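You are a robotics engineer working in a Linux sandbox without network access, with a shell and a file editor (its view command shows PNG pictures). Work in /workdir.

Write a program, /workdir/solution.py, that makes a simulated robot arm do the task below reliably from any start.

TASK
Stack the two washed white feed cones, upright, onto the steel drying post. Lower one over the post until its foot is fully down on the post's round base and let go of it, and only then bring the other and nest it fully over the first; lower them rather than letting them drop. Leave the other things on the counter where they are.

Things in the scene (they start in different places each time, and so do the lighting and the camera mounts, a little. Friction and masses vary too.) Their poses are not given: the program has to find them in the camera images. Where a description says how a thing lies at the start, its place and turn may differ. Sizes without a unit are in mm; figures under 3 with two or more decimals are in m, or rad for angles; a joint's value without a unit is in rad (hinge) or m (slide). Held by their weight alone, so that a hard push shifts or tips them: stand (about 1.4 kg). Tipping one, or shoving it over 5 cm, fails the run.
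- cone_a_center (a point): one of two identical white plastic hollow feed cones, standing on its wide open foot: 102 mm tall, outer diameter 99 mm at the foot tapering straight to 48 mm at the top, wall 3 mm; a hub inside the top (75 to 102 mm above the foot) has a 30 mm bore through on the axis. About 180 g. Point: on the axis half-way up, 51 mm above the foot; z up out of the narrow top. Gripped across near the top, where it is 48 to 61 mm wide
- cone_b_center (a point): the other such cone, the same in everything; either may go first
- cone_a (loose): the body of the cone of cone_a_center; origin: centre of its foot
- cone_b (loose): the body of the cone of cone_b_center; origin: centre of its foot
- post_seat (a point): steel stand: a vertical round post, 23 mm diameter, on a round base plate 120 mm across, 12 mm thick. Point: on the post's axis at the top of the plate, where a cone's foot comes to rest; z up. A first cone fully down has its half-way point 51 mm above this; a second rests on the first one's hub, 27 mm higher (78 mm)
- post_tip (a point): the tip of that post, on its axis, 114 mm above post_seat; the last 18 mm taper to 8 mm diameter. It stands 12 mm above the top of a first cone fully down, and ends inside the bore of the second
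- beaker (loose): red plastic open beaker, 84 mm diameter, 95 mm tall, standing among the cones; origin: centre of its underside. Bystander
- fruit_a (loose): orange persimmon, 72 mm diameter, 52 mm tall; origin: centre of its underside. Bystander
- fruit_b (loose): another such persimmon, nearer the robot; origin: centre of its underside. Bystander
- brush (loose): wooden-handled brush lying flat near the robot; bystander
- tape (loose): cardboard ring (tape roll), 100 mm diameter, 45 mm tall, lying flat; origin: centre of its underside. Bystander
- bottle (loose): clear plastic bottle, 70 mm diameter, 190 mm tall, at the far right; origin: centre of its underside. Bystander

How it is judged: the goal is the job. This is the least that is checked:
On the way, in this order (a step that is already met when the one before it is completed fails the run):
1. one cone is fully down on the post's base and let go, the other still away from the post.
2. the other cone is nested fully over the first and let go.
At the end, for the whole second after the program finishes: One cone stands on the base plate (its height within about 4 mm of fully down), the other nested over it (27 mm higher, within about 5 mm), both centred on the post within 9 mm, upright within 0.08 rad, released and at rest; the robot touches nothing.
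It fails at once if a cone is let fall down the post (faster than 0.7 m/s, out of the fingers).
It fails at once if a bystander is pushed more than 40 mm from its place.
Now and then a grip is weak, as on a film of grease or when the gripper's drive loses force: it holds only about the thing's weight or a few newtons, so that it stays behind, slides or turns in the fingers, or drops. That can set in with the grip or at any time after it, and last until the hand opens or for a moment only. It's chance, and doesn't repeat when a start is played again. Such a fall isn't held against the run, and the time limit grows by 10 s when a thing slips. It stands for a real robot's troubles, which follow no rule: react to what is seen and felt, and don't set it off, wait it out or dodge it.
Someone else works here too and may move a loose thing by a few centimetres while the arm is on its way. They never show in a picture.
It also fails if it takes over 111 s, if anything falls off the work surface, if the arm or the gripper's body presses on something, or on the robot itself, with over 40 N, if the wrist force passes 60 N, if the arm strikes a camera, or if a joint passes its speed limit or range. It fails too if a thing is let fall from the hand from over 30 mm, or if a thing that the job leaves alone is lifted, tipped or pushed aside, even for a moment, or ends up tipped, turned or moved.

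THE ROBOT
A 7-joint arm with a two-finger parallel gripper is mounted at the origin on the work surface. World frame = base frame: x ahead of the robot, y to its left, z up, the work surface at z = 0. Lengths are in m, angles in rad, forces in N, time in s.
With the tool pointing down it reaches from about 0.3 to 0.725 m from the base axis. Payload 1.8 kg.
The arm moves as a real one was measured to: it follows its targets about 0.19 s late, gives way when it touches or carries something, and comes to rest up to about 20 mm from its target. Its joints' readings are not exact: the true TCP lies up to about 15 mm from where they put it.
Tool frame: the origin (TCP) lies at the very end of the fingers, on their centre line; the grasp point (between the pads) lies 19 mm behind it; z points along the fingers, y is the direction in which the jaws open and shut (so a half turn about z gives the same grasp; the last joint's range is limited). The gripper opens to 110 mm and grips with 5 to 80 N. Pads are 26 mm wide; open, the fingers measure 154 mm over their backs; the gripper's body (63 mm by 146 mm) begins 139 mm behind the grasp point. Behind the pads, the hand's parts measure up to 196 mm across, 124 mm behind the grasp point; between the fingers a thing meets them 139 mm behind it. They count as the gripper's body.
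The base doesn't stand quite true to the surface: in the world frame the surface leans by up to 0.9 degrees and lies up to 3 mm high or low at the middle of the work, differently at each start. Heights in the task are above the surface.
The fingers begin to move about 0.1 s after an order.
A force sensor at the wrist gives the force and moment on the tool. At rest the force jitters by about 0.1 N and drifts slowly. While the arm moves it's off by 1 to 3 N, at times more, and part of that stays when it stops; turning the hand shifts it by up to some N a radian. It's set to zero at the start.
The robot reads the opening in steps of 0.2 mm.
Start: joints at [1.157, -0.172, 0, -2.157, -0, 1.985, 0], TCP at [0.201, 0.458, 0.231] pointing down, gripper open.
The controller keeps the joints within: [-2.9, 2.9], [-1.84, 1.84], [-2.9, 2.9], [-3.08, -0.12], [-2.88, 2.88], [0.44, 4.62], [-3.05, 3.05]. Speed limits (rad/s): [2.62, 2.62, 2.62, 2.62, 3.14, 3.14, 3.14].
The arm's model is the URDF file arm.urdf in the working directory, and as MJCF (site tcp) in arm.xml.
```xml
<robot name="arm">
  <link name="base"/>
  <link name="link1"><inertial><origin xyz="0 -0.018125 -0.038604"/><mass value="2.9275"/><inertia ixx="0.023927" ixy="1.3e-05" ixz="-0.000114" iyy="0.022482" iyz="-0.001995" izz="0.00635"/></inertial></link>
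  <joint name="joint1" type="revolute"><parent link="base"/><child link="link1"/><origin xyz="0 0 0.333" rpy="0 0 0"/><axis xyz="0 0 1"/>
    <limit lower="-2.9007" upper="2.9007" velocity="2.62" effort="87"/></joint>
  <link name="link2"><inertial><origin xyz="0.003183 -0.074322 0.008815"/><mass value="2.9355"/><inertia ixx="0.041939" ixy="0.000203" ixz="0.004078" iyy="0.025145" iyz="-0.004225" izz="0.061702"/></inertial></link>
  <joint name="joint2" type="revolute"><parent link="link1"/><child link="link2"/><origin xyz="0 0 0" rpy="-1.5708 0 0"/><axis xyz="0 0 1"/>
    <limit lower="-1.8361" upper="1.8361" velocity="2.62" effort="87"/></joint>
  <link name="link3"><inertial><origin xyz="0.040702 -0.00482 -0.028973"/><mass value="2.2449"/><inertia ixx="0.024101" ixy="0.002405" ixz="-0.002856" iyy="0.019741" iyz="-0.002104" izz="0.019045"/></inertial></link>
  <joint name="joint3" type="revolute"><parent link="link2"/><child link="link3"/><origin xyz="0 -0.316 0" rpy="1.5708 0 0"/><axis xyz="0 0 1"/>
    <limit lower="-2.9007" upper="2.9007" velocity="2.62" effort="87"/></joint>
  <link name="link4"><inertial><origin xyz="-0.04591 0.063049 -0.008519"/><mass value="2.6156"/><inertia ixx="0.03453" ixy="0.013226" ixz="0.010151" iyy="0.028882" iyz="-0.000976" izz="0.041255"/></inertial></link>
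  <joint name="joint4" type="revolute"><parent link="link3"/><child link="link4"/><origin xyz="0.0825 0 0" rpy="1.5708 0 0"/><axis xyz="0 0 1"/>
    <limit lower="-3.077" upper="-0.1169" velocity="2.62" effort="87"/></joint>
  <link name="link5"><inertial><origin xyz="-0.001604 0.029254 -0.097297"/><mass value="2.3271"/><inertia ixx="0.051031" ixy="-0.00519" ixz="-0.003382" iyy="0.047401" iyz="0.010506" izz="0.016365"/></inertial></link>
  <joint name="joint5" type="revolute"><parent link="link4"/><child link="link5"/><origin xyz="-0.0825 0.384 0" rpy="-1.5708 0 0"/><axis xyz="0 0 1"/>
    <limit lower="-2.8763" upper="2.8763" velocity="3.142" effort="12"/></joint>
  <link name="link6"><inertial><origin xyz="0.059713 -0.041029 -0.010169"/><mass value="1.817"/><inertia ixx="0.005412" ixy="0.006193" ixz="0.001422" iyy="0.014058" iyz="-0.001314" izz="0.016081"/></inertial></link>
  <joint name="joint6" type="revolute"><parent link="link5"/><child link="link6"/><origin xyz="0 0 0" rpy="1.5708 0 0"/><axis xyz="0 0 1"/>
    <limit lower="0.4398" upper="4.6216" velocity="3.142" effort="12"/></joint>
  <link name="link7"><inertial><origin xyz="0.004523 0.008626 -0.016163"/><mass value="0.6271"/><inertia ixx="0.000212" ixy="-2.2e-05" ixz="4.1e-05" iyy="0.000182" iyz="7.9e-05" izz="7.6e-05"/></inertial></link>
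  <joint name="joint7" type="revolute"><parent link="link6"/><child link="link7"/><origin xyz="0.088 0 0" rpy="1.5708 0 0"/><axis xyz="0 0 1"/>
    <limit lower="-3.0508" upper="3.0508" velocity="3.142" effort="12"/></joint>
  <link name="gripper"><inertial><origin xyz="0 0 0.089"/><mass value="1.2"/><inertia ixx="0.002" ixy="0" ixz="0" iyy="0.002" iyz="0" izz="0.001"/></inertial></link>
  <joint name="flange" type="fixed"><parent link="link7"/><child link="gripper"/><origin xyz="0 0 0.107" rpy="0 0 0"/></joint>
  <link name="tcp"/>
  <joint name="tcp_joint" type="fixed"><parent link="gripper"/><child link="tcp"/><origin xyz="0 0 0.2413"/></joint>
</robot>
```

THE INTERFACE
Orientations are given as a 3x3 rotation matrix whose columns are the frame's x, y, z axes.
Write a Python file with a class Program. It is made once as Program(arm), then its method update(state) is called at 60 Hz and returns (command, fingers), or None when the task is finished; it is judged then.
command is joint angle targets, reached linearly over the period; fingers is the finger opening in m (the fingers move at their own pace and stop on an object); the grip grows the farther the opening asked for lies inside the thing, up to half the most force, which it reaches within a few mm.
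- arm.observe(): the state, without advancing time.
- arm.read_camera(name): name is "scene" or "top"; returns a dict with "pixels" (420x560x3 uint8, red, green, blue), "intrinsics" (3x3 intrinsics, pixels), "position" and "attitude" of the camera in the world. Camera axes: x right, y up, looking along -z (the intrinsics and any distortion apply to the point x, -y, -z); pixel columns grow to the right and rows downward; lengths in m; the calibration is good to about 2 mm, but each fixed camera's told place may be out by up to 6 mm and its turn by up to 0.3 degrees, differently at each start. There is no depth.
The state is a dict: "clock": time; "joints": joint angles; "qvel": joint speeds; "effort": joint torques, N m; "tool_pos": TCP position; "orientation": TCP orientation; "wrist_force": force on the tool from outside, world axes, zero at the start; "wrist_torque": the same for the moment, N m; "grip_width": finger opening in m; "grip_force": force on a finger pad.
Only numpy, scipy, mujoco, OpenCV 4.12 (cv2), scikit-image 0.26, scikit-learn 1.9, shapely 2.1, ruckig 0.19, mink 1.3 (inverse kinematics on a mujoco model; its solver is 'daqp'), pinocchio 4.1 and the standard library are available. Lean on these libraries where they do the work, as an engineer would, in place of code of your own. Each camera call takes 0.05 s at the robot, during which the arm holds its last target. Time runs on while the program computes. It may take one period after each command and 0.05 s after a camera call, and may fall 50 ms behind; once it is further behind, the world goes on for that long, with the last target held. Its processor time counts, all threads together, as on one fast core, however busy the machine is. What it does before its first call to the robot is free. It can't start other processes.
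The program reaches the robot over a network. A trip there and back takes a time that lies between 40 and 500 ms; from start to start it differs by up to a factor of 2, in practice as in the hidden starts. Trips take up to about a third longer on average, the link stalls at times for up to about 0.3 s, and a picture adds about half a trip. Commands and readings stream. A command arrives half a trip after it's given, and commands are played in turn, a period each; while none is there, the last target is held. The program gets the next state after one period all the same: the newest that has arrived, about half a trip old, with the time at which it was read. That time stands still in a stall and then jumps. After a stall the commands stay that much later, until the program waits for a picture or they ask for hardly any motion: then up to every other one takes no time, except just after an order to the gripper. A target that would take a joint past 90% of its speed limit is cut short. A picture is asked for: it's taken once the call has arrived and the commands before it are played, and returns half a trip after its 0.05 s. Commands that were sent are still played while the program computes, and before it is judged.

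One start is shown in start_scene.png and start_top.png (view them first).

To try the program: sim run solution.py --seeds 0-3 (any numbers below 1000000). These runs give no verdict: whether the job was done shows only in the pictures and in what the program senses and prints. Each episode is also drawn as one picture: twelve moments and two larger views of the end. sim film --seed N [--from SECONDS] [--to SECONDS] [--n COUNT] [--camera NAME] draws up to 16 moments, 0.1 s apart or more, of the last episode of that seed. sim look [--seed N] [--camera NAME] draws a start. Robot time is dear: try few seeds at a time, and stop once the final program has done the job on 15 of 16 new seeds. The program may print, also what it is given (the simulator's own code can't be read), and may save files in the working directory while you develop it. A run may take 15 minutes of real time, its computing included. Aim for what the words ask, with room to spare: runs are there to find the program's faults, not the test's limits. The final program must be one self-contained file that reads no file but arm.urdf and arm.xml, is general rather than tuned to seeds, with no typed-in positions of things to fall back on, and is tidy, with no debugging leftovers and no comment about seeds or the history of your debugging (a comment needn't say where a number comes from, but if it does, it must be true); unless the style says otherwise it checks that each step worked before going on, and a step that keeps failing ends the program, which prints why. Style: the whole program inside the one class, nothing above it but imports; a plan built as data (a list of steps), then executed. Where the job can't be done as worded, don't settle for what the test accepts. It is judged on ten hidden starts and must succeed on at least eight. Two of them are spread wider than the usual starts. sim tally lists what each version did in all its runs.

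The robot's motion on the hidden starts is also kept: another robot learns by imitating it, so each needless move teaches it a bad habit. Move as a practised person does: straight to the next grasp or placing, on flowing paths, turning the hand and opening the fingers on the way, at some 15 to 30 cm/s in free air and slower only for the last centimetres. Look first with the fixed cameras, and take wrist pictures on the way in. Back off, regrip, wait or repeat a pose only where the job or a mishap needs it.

View /workdir/start_scene.png

View /workdir/start_top.png

```bash
cd /workdir; ls -la; cat arm.xml; sim --help; nproc
```

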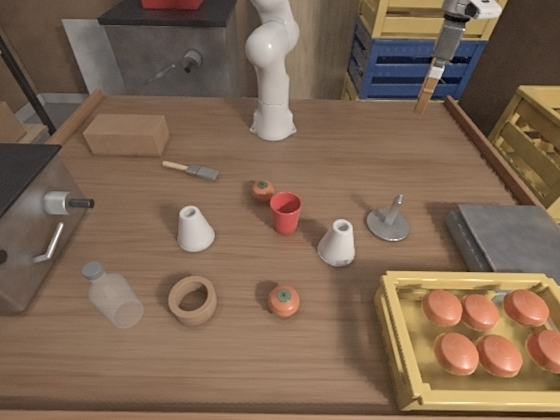

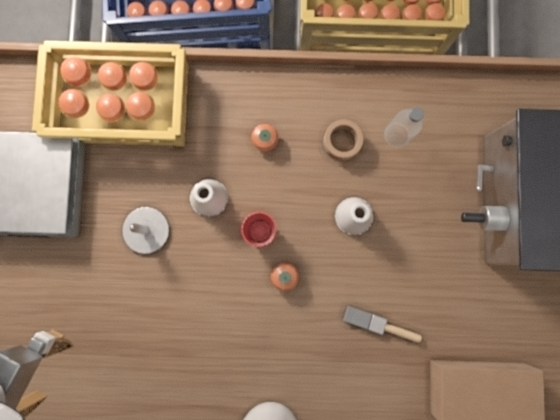

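```text
total 612
drwxr-xr-x  3 agent agent   4096 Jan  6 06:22 .
drwxr-xr-x 23 root  root    4096 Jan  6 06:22 ..
-rw-r--r--  1 agent agent   3548 Jan  1  1970 arm.urdf
-rw-r--r--  1 agent agent   2519 Jan  1  1970 arm.xml
drwxr-xr-x  2 agent agent   4096 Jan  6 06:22 pics
-rw-r--r--  1 agent agent 312366 Jan  1  1970 start_scene.png
-rw-r--r--  1 agent agent 289547 Jan  1  1970 start_top.png
<mujoco model="arm">
  <compiler angle="radian" eulerseq="XYZ"/>
  <worldbody>
    <body name="link1" pos="0 0 0.333" euler="0 0 0">
      <joint name="joint1" axis="0 0 1" range="-2.9007 2.9007" armature="0.159"/>
      <inertial pos="0 -0.018125 -0.038604" mass="2.9275" fullinertia="0.023927 0.022482 0.00635 1.3e-05 -0.000114 -0.001995"/>
      <body name="link2" pos="0 0 0" euler="-1.5708 0 0">
        <joint name="joint2" axis="0 0 1" range="-1.8361 1.8361" armature="0.119"/>
        <inertial pos="0.003183 -0.074322 0.008815" mass="2.9355" fullinertia="0.041939 0.025145 0.061702 0.000203 0.004078 -0.004225"/>
        <body name="link3" pos="0 -0.316 0" euler="1.5708 0 0">
          <joint name="joint3" axis="0 0 1" range="-2.9007 2.9007" armature="0.101"/>
          <inertial pos="0.040702 -0.00482 -0.028973" mass="2.2449" fullinertia="0.024101 0.019741 0.019045 0.002405 -0.002856 -0.002104"/>
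          <body name="link4" pos="0.0825 0 0" euler="1.5708 0 0">
            <joint name="joint4" axis="0 0 1" range="-3.077 -0.1169" armature="0.0946"/>
            <inertial pos="-0.04591 0.063049 -0.008519" mass="2.6156" fullinertia="0.03453 0.028882 0.041255 0.013226 0.010151 -0.000976"/>
            <body name="link5" pos="-0.0825 0.384 0" euler="-1.5708 0 0">
              <joint name="joint5" axis="0 0 1" range="-2.8763 2.8763" armature="0.0529"/>
              <inertial pos="-0.001604 0.029254 -0.097297" mass="2.3271" fullinertia="0.051031 0.047401 0.016365 -0.00519 -0.003382 0.010506"/>
              <body name="link6" pos="0 0 0" euler="1.5708 0 0">
                <joint name="joint6" axis="0 0 1" range="0.4398 4.6216" armature="0.0323"/>
                <inertial pos="0.059713 -0.041029 -0.010169" mass="1.817" fullinertia="0.005412 0.014058 0.016081 0.006193 0.001422 -0.001314"/>
                <body name="link7" pos="0.088 0 0" euler="1.5708 0 0">
                  <joint name="joint7" axis="0 0 1" range="-3.0508 3.0508" armature="0.027"/>
                  <inertial pos="0.004523 0.008626 -0.016163" mass="0.6271" fullinertia="0.000212 0.000182 7.6e-05 -2.2e-05 4.1e-05 7.9e-05"/>
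                  <body name="gripper" pos="0 0 0.107" euler="0 0 0">
                    <inertial pos="0 0 0.089" mass="1.2" diaginertia="0.002 0.002 0.001"/>
                    <site name="tcp" pos="0 0 0.2413"/>
                  </body>
                </body>
              </body>
            </body>
          </body>
        </body>
      </body>
    </body>
  </worldbody>
</mujoco>usage: sim [-h] {run,look,film,tally} ...

positional arguments:
  {run,look,film,tally}

options:
  -h, --help            show this help message and exit
4
```

```bash
cd /workdir; sim run --help; sim look --help; sim film --help; sim tally --help; ls pics; python -c "import sys;print(sys.version)"; python -c "import matplotlib; print('mpl')"
```

```text
usage: sim run [-h] [--seeds SEEDS] [--film] program

positional arguments:
  program

options:
  -h, --help     show this help message and exit
  --seeds SEEDS
  --film
usage: sim look [-h] [--seed SEED] [--camera CAMERA]

options:
  -h, --help       show this help message and exit
  --seed SEED
  --camera CAMERA
usage: sim film [-h] [--seed SEED] [--from START] [--to STOP] [--n N]
                [--camera CAMERA]

options:
  -h, --help       show this help message and exit
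  --seed SEED
  --from START
  --to STOP
  --n N
  --camera CAMERA
usage: sim tally [-h] [program]

positional arguments:
  program

options:
  -h, --help  show this help message and exit
3.13.15 (main, Aug  5 2026, 12:25:43) [GCC 15.3.0]
Traceback (most recent call last):
  File "<string>", line 1, in <module>
    import matplotlib; print('mpl')
    ^^^^^^^^^^^^^^^^^
ModuleNotFoundError: No module named 'matplotlib'
```

```bash
cd /workdir; mkdir -p dev data; cat > dev/grab.py <<'E'
import numpy as np, pickle, time, os, glob
class Program:
    def __init__(s, arm):
        s.arm=arm
    def update(s, st):
        out={'st':st}
        for n in ('top','scene'):
            t=s.arm.observe()['clock']
            out[n]=s.arm.read_camera(n)
            print(n,t,s.arm.observe()['clock'],{k:(np.round(v,4).tolist() if k!='pixels' else v.shape) for k,v in out[n].items()})
        k=len(glob.glob('data/g*.pkl'))
        print(k, os.getcwd(), st)
        pickle.dump(out,open('data/g%02d_%d.pkl'%(k,os.getpid()),'wb'))
        return None
E
time sim run dev/grab.py --seeds 0-1; ls data pics; sim look --seed 2; sim look --seed 3 --camera top
```

```text
seed 0: ran (2.58 s)
  peaks (forces smoothed over 0.04 s; joint_speed as a share of its limit): {'wrist_N': 0.04, 'joint_speed': 0.0}
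  printed:
    top 0.0 0.4417 {'pixels': (420, 560, 3), 'intrinsics': [[476.9916, 0.0, 279.3652], [0.0, 476.9916, 209.8458], [0.0, 0.0, 1.0]], 'position': [0.4223, -0.0162, 1.2359], 'attitude': [[-0.0073, 0.9944, -0.1057], [-1.0, -0.008, -0.0055], [-0.0063, 0.1056, 0.9944]]}
    scene 0.4417 1.0833 {'pixels': (420, 560, 3), 'intrinsics': [[296.9306, 0.0, 275.9956], [0.0, 296.9306, 208.8191], [0.0, 0.0, 1.0]], 'position': [1.0209, 0.0194, 0.661], 'attitude': [[-0.0473, -0.7542, 0.6549], [0.9988, -0.0452, 0.0201], [0.0145, 0.655, 0.7555]]}
    0 /workdir {'clock': 0.0, 'joints': array([ 1.15699915e+00, -1.67664267e-01, -3.62743347e-05, -2.16226063e+00,
            3.62834739e-08,  1.98469688e+00,  1.97422508e-06]), 'qvel': array([-0.002632  , -0.00137135, -0.00218994, -0.00015062,  0.00112996,
            0.00376286,  0.00024158]), 'effort': array([ -0.11742416, -28.51872825,  -0.28225609,  26.12944672,
             0.73168573,   2.90156756,   0.08902809]), 'tool_pos': array([0.19989879, 0.45514891, 0.22647251]), 'orientation': array([[ 4.02103721e-01,  9.15585445e-01, -3.98630385e-03],
           [ 9.15540606e-01, -4.02123480e-01, -9.06123437e-03],
           [-9.89932068e-03, -6.06698480e-06, -9.99951001e-01]]), 'wrist_force': array([0., 0., 0.]), 'wrist_torque': array([-0.00185138, -0.00119754, -0.00278477]), 'grip_force': 0.0, 'grip_width': 0.110378}
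seed 1: ran (2.58 s)
  peaks (forces smoothed over 0.04 s; joint_speed as a share of its limit): {'wrist_N': 0.03, 'joint_speed': 0.0}
  printed:
    top 0.0 0.4417 {'pixels': (420, 560, 3), 'intrinsics': [[476.9916, 0.0, 279.3652], [0.0, 476.9916, 209.8458], [0.0, 0.0, 1.0]], 'position': [0.4201, 0.0058, 1.2558], 'attitude': [[-0.0201, 0.9945, -0.1029], [-0.9998, -0.0202, 0.0001], [-0.002, 0.1029, 0.9947]]}
    scene 0.4417 1.0583 {'pixels': (420, 560, 3), 'intrinsics': [[296.9306, 0.0, 275.9956], [0.0, 296.9306, 208.8191], [0.0, 0.0, 1.0]], 'position': [1.0312, 0.004, 0.6137], 'attitude': [[0.0155, -0.726, 0.6875], [0.9999, 0.0069, -0.0153], [0.0063, 0.6876, 0.726]]}
    1 /workdir {'clock': 0.0, 'joints': array([ 1.15700025e+00, -1.67607843e-01, -1.02106703e-05, -2.16222726e+00,
            4.91848387e-07,  1.98471352e+00, -5.63380844e-07]), 'qvel': array([-0.00202032, -0.00066876,  0.00238604,  0.00168104,  0.00128326,
            0.00227211,  0.00119521]), 'effort': array([ -0.33093353, -28.11299338,  -0.52347995,  26.25034966,
             0.74601694,   2.95263082,   0.08852925]), 'tool_pos': array([0.19989261, 0.45516714, 0.2264615 ]), 'orientation': array([[ 4.02077051e-01,  9.15597163e-01, -3.98504082e-03],
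           [ 9.15552249e-01, -4.02096799e-01, -9.06879857e-03],
           [-9.90573840e-03, -2.15729884e-06, -9.99950937e-01]]), 'wrist_force': array([0., 0., 0.]), 'wrist_torque': array([ 0.00274804, -0.0062874 ,  0.00186019]), 'grip_force': 0.0, 'grip_width': 0.110378}
2 run
data:
g00_988.pkl
g01_990.pkl

pics:
picture: /workdir/pics/look_1.png
picture: /workdir/pics/look_2.png

real	0m11.890s
user	0m0.074s
sys	0m0.016s
```

View /workdir/pics/look_1.png

View /workdir/pics/look_2.png

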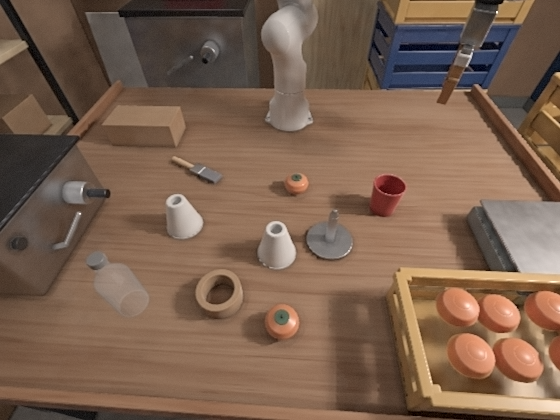

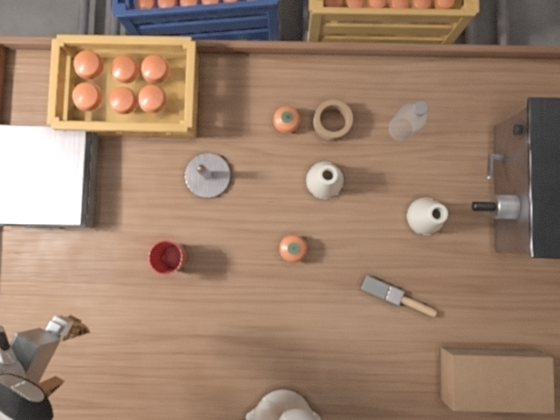

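```bash
cd /workdir; sed -i '/print(/d' dev/grab.py; sim run dev/grab.py --seeds 2-15 | grep -c ran; cat > dev/sheet.py <<'E'
import pickle,glob,cv2,numpy as np
fs=sorted(glob.glob('data/g*.pkl'));print(fs)
D=[pickle.load(open(f,'rb')) for f in fs]
for n in('top','scene'):
    ims=[d[n]['pixels'][:,:,::-1] for d in D]
    cv2.imwrite(f'pics/all_{n}.png',np.vstack([np.hstack(ims[i:i+4]) for i in range(0,16,4)]))
    for d in D: print(n,d[n]['position'].round(3),np.round(d[n]['intrinsics'][0],1),list(d[n]))
E
python dev/sheet.py
```

View /workdir/pics/all_top.png

View /workdir/pics/all_scene.png

```text
14
['data/g00_988.pkl', 'data/g01_990.pkl', 'data/g02_1274.pkl', 'data/g03_1278.pkl', 'data/g04_1277.pkl', 'data/g05_1281.pkl', 'data/g06_1616.pkl', 'data/g07_1613.pkl', 'data/g08_1619.pkl', 'data/g09_1622.pkl', 'data/g10_1912.pkl', 'data/g11_1938.pkl', 'data/g12_1955.pkl', 'data/g13_1958.pkl', 'data/g14_2207.pkl', 'data/g15_2251.pkl']
top [ 0.422 -0.016  1.236] [477.    0.  279.4] ['pixels', 'intrinsics', 'position', 'attitude']
top [0.42  0.006 1.256] [477.    0.  279.4] ['pixels', 'intrinsics', 'position', 'attitude']
top [0.413 0.009 1.259] [477.    0.  279.4] ['pixels', 'intrinsics', 'position', 'attitude']
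top [ 4.100e-01 -1.000e-03  1.257e+00] [477.    0.  279.4] ['pixels', 'intrinsics', 'position', 'attitude']
top [ 0.417 -0.005  1.262] [477.    0.  279.4] ['pixels', 'intrinsics', 'position', 'attitude']
top [4.150e-01 1.000e-03 1.245e+00] [477.    0.  279.4] ['pixels', 'intrinsics', 'position', 'attitude']
top [ 0.393 -0.02   1.239] [477.    0.  279.4] ['pixels', 'intrinsics', 'position', 'attitude']
top [ 0.455 -0.013  1.251] [477.    0.  279.4] ['pixels', 'intrinsics', 'position', 'attitude']
top [0.443 0.015 1.251] [477.    0.  279.4] ['pixels', 'intrinsics', 'position', 'attitude']
top [0.428 0.011 1.259] [477.    0.  279.4] ['pixels', 'intrinsics', 'position', 'attitude']
top [ 0.454 -0.012  1.267] [477.    0.  279.4] ['pixels', 'intrinsics', 'position', 'attitude']
top [0.404 0.003 1.262] [477.    0.  279.4] ['pixels', 'intrinsics', 'position', 'attitude']
top [0.412 0.02  1.248] [477.    0.  279.4] ['pixels', 'intrinsics', 'position', 'attitude']
top [ 0.45  -0.003  1.262] [477.    0.  279.4] ['pixels', 'intrinsics', 'position', 'attitude']
top [0.427 0.011 1.251] [477.    0.  279.4] ['pixels', 'intrinsics', 'position', 'attitude']
top [ 0.409 -0.006  1.257] [477.    0.  279.4] ['pixels', 'intrinsics', 'position', 'attitude']
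scene [1.021 0.019 0.661] [296.9   0.  276. ] ['pixels', 'intrinsics', 'position', 'attitude']
scene [1.031 0.004 0.614] [296.9   0.  276. ] ['pixels', 'intrinsics', 'position', 'attitude']
scene [1.038 0.024 0.645] [296.9   0.  276. ] ['pixels', 'intrinsics', 'position', 'attitude']
scene [1.03  0.013 0.65 ] [296.9   0.  276. ] ['pixels', 'intrinsics', 'position', 'attitude']
scene [1.042 0.042 0.643] [296.9   0.  276. ] ['pixels', 'intrinsics', 'position', 'attitude']
scene [1.027 0.004 0.643] [296.9   0.  276. ] ['pixels', 'intrinsics', 'position', 'attitude']
scene [1.011 0.    0.624] [296.9   0.  276. ] ['pixels', 'intrinsics', 'position', 'attitude']
scene [1.029 0.017 0.648] [296.9   0.  276. ] ['pixels', 'intrinsics', 'position', 'attitude']
scene [1.057 0.025 0.616] [296.9   0.  276. ] ['pixels', 'intrinsics', 'position', 'attitude']
scene [1.035 0.035 0.625] [296.9   0.  276. ] ['pixels', 'intrinsics', 'position', 'attitude']
scene [1.03  0.026 0.639] [296.9   0.  276. ] ['pixels', 'intrinsics', 'position', 'attitude']
scene [1.012 0.045 0.643] [296.9   0.  276. ] ['pixels', 'intrinsics', 'position', 'attitude']
scene [1.021 0.035 0.66 ] [296.9   0.  276. ] ['pixels', 'intrinsics', 'position', 'attitude']
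scene [1.051 0.023 0.643] [296.9   0.  276. ] ['pixels', 'intrinsics', 'position', 'attitude']
scene [1.035 0.018 0.641] [296.9   0.  276. ] ['pixels', 'intrinsics', 'position', 'attitude']
scene [ 1.021 -0.007  0.629] [296.9   0.  276. ] ['pixels', 'intrinsics', 'position', 'attitude']
```

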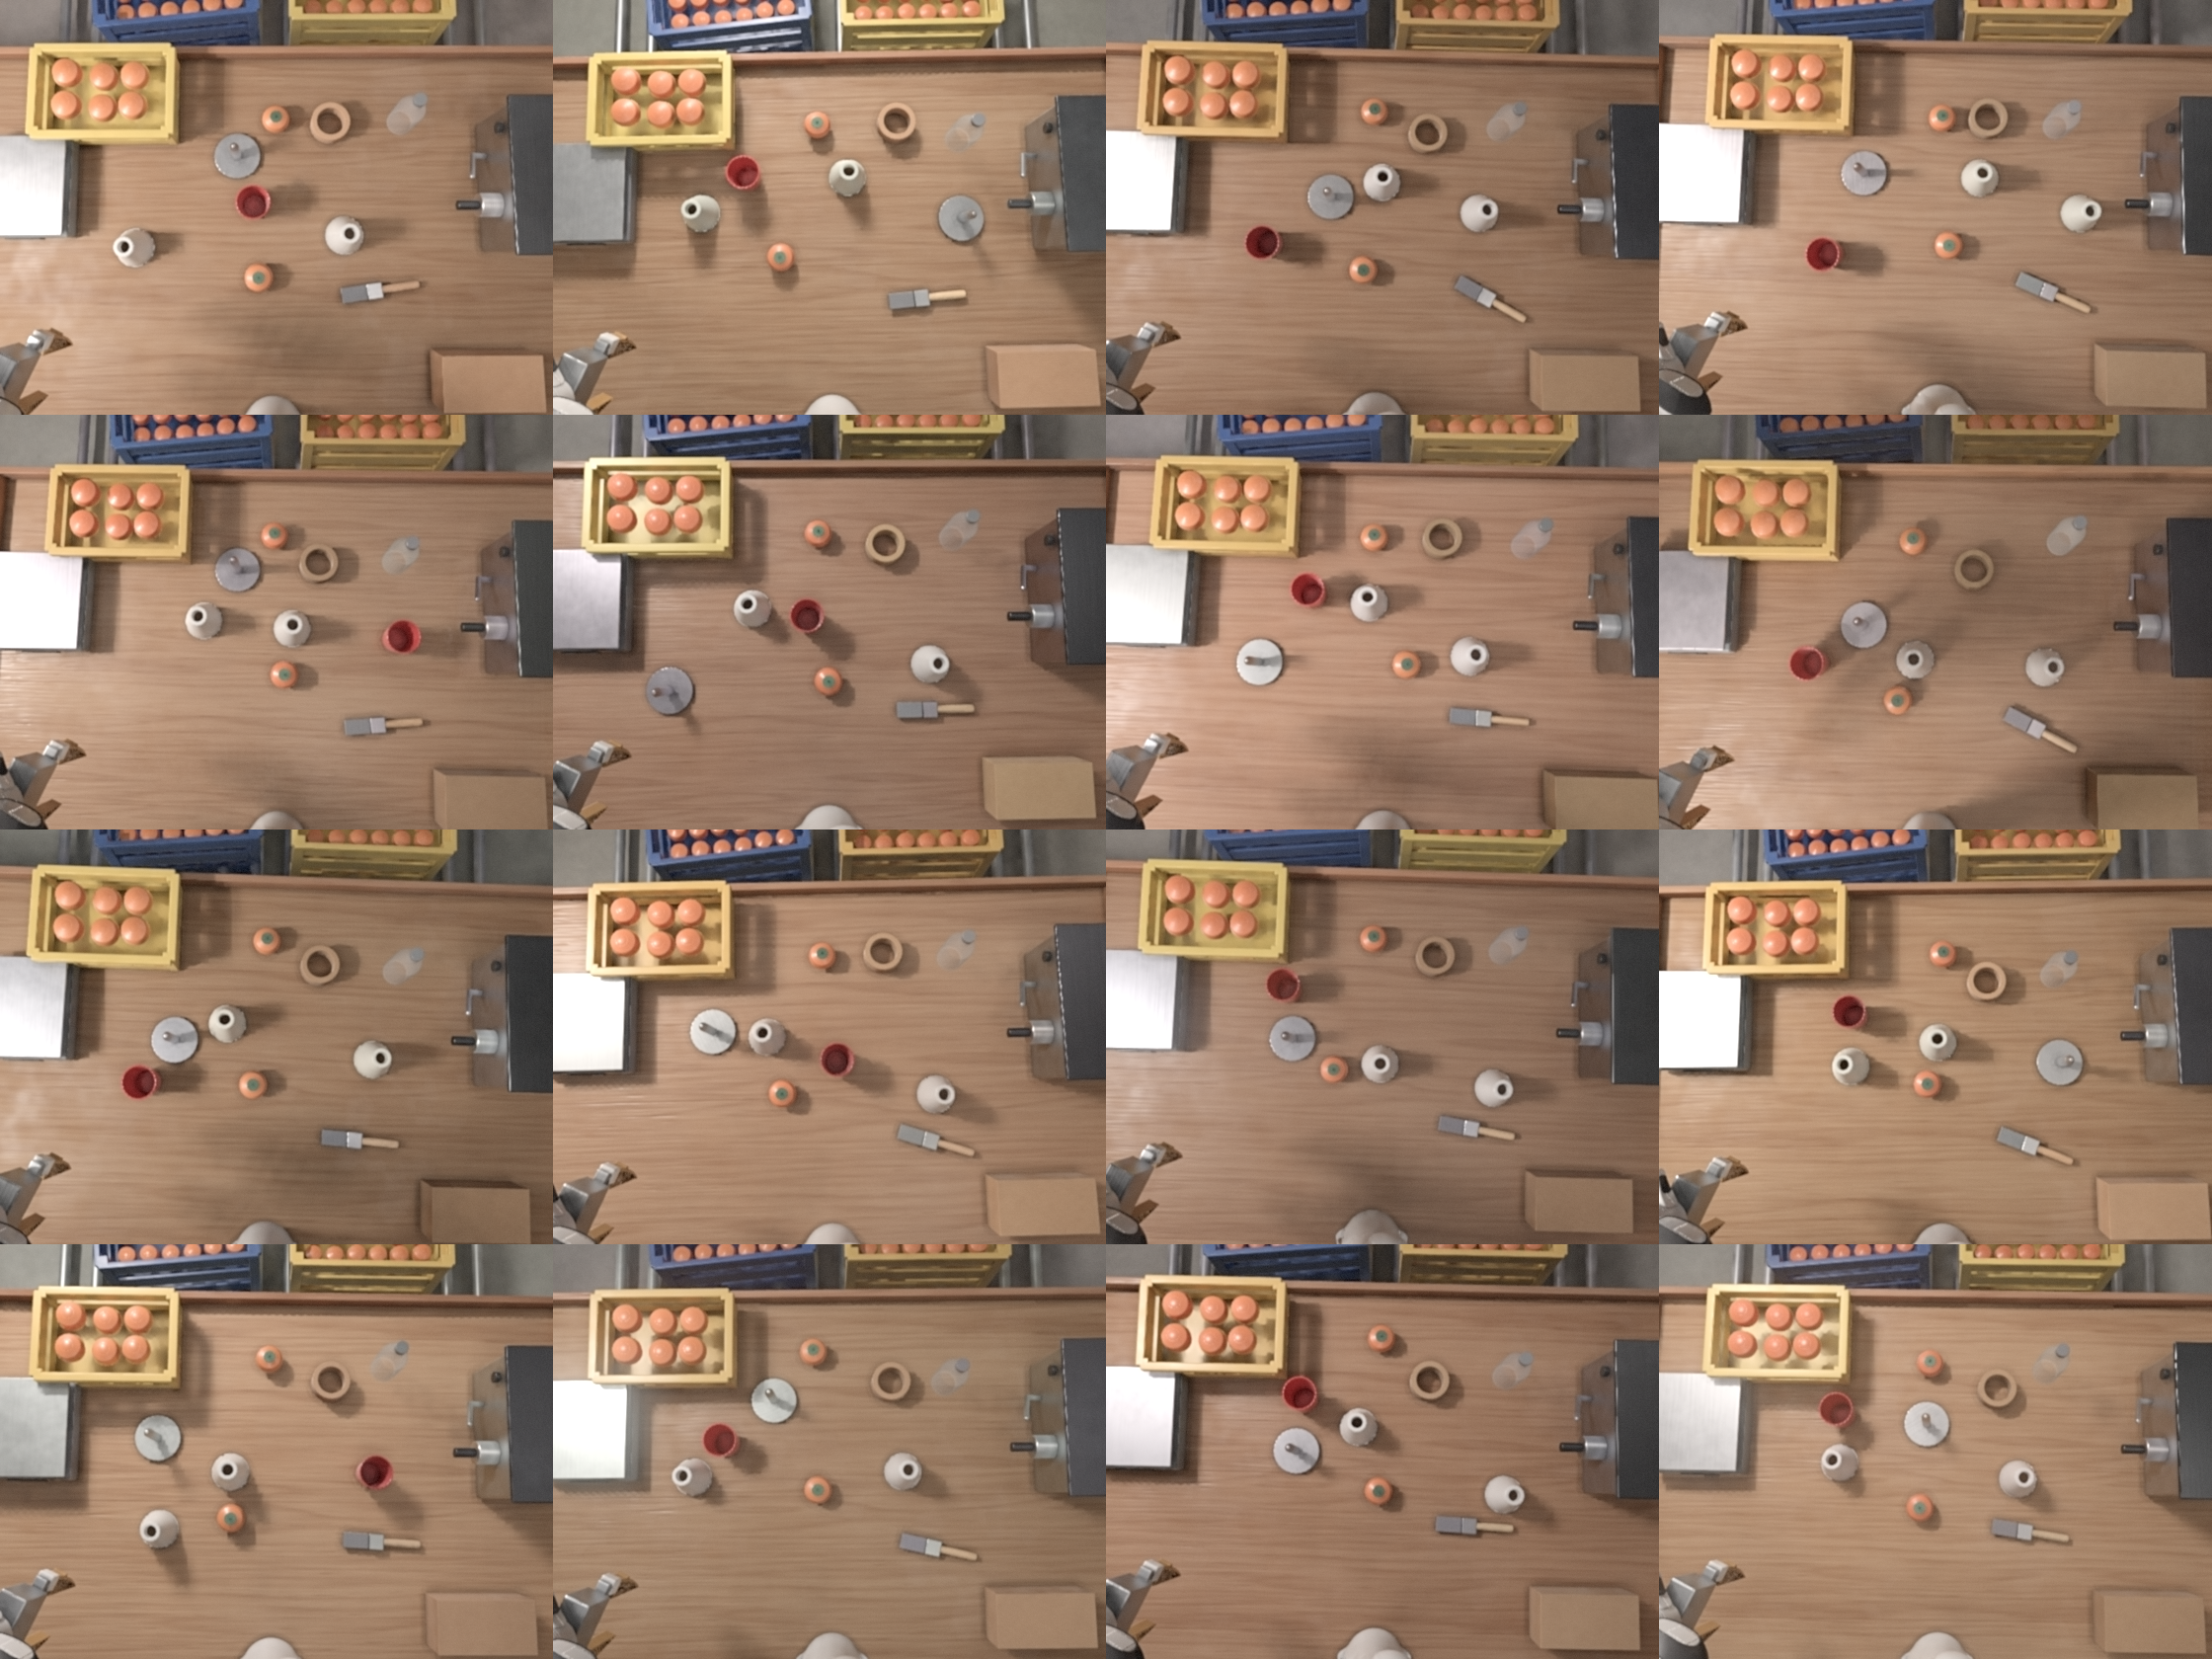

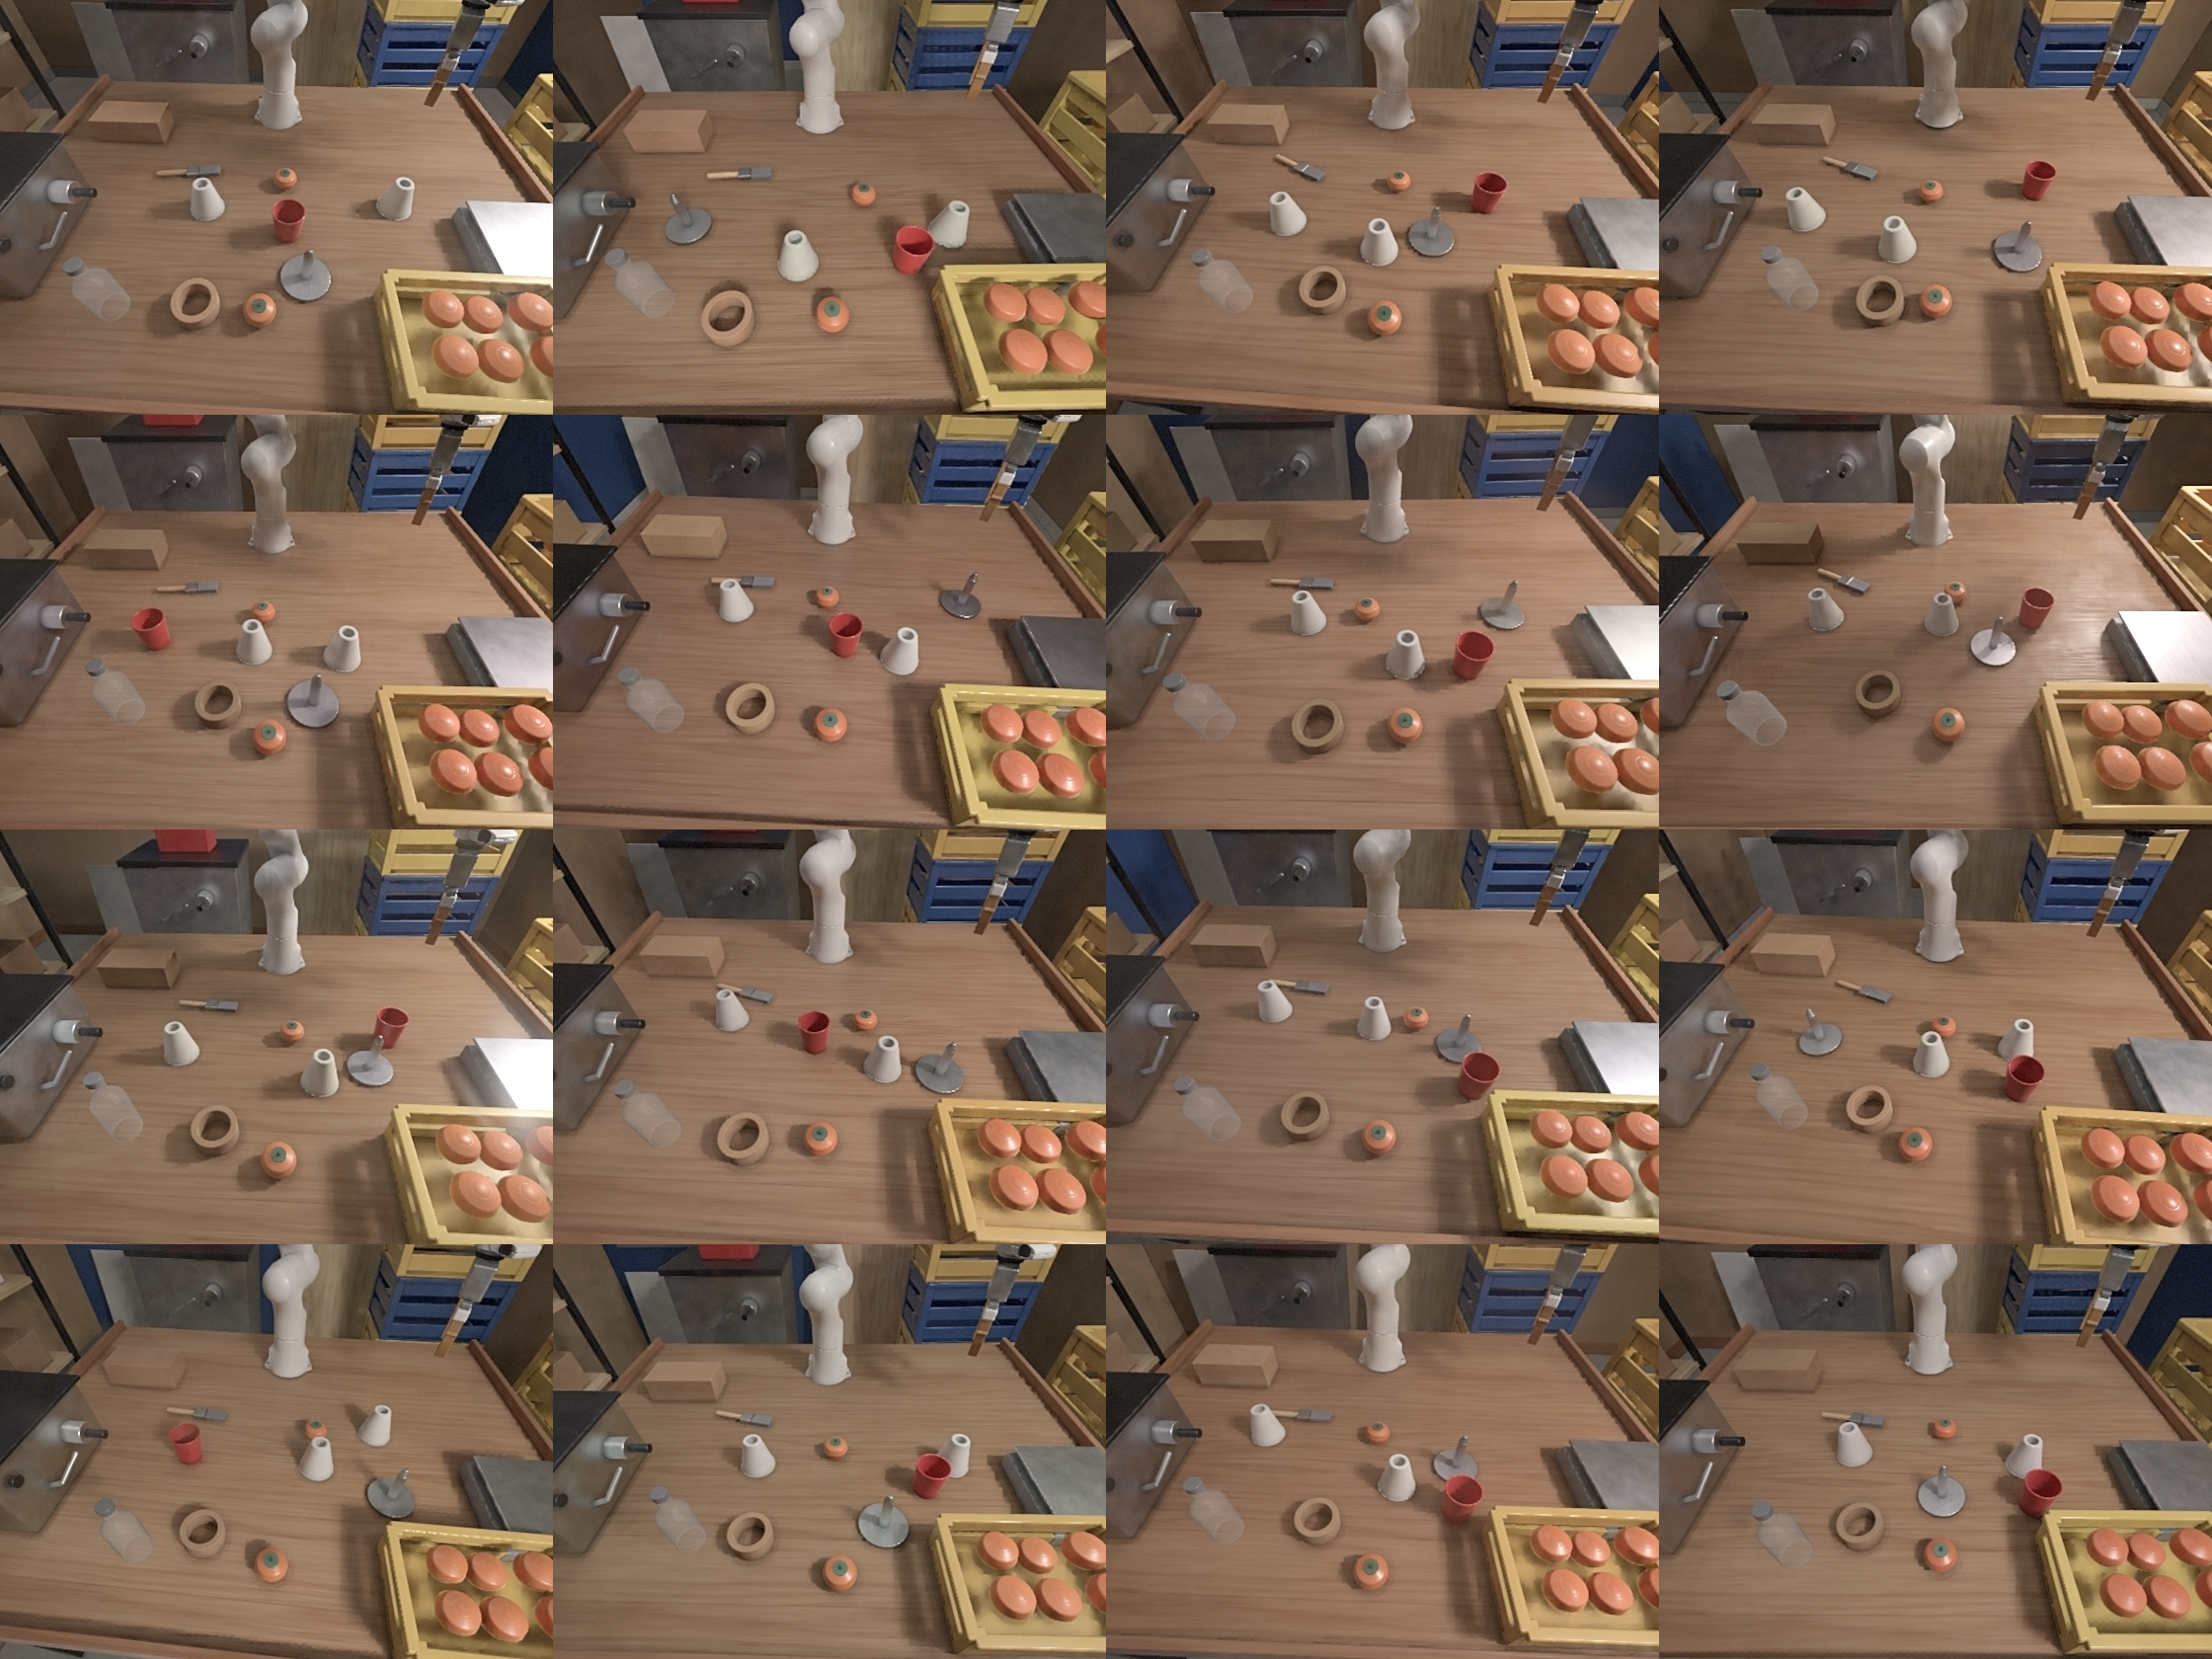

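```bash
cd /workdir; cat > dev/probe.py <<'E'
import numpy as np, pickle, mujoco, mink, os
class Program:
    def __init__(s, arm):
        s.arm=arm
        s.m=mujoco.MjModel.from_xml_path('arm.xml'); s.c=mink.Configuration(s.m)
        s.t=mink.FrameTask('tcp','site',1.,1.); s.p=mink.PostureTask(s.m,[0,0,.05,0,0,0,0]); s.p.set_target(np.zeros(7))
        s.g=s.run(); s.log=[]; s.pics=[]
    def ik(s,p,yaw):
        c,n=np.cos(yaw),np.sin(yaw)
        R=np.array([[c,n,0],[n,-c,0],[0,0,-1.]])
        s.t.set_target(mink.SE3.from_rotation_and_translation(mink.SO3.from_matrix(R),p))
        for i in range(2): s.c.integrate_inplace(mink.solve_ik(s.c,[s.t,s.p],1.,'daqp',1e-6),1.)
        return s.c.q.copy()
    def run(s):
        q=np.array([1.157, -0.172, 0, -2.157, -0, 1.985, 0]); s.c.update(q)
        cur=np.array([.201,.458,.231,1.157,.11])
        s.pics.append((s.st,s.arm.read_camera('top'),s.arm.read_camera('scene')))
        for w in [(.55,.25,.2,0,.11),(.55,.25,.2,1.57,.11),(.68,0,.2,0,.11),(.68,0,.2,1.57,.06),(.45,0,.18,0,.06),(.45,-.25,.18,0,.11),(.45,-.25,.18,-1.57,.11),(.6,0,.2,-.8,.11)]:
            w=np.array(w); n=int(60*max(1.2,np.linalg.norm((w-cur)[:3])/.16))
            for i in range(1,n+1):
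                u=i/n; u=u**3*(10-15*u+6*u*u); x=cur+(w-cur)*u
                q=s.ik(x[:3],x[3]); yield q,x[4]
            cur=w
            for i in range(50): yield q,w[4]
            a,b=s.arm.read_camera('top'),s.arm.read_camera('scene')
            st=s.arm.observe(); s.pics.append((st,a,b)); print(w,(st['tool_pos']-w[:3]).round(4),(st['joints']-q).round(4),st['wrist_force'].round(2))
    def update(s, st):
        s.st=st
        r=next(s.g,None)
        if r is None: pickle.dump((s.log,s.pics),open('data/probe.pkl','wb'))
        else: s.log.append((st,r))
        return r
E
sim run dev/probe.py --seeds 0; python - <<'E'
import pickle,cv2,numpy as np
log,pics=pickle.load(open('data/probe.pkl','rb'))
for k,n in((1,'top'),(2,'scene')):
    ims=[p[k]['pixels'][:,:,::-1] for p in pics]
    cv2.imwrite(f'pics/p_{n}.png',np.vstack([np.hstack(ims[i:i+3]) for i in range(0,9,3)]))
E
```

View /workdir/pics/p_top.png

View /workdir/pics/p_scene.png

```text
seed 0: ran (32.25 s)
  peaks (forces smoothed over 0.04 s; joint_speed as a share of its limit): {'wrist_N': 1.58, 'joint_speed': 0.65}
  printed:
    [0.55 0.25 0.2  0.   0.11] [-0.0033 -0.0033 -0.0079] [ 0.0079 -0.0089 -0.0104 -0.0328  0.      0.0251 -0.0137] [ 2.5  -2.5   0.04]
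    [0.55 0.25 0.2  1.57 0.11] [-0.0033 -0.003  -0.0078] [ 0.0079 -0.0089 -0.0099 -0.0326  0.      0.025   0.016 ] [-1.28  0.16  0.06]
    [0.68 0.   0.2  0.   0.11] [-0.0044 -0.0031 -0.0076] [ 0.0058 -0.0122 -0.0104 -0.0381  0.      0.0257 -0.0146] [ 2.53 -2.26 -0.03]
    [0.68 0.   0.2  1.57 0.06] [-0.0044 -0.0015 -0.0076] [ 0.0058 -0.0122 -0.008  -0.0379  0.      0.0257  0.0161] [-1.41 -0.03  0.1 ]
    [0.45 0.   0.18 0.   0.06] [-0.0039 -0.0005 -0.0063] [ 0.0058  0.0254 -0.008   0.0149  0.     -0.0202 -0.0132] [ 2.61 -2.42  0.05]
    [ 0.45 -0.25  0.18  0.    0.11] [-0.0068  0.0042 -0.0072] [ 0.0087 -0.0052 -0.0083 -0.0226  0.      0.0059  0.0174] [ 2.45 -2.3   0.04]
    [ 0.45 -0.25  0.18 -1.57  0.11] [-0.0068  0.0041 -0.0072] [ 0.0087 -0.0052 -0.0083 -0.0226  0.      0.0059 -0.0119] [ 0.   -6.27  0.11]
    [ 0.6   0.    0.2  -0.8   0.11] [-0.0045 -0.0004 -0.0079] [-0.0063 -0.0091  0.0054 -0.0329  0.      0.0249  0.0166] [ 1.99 -4.96 -0.  ]
seed 0 drawn, picture: /workdir/pics/film_17_0.png
1 run
```

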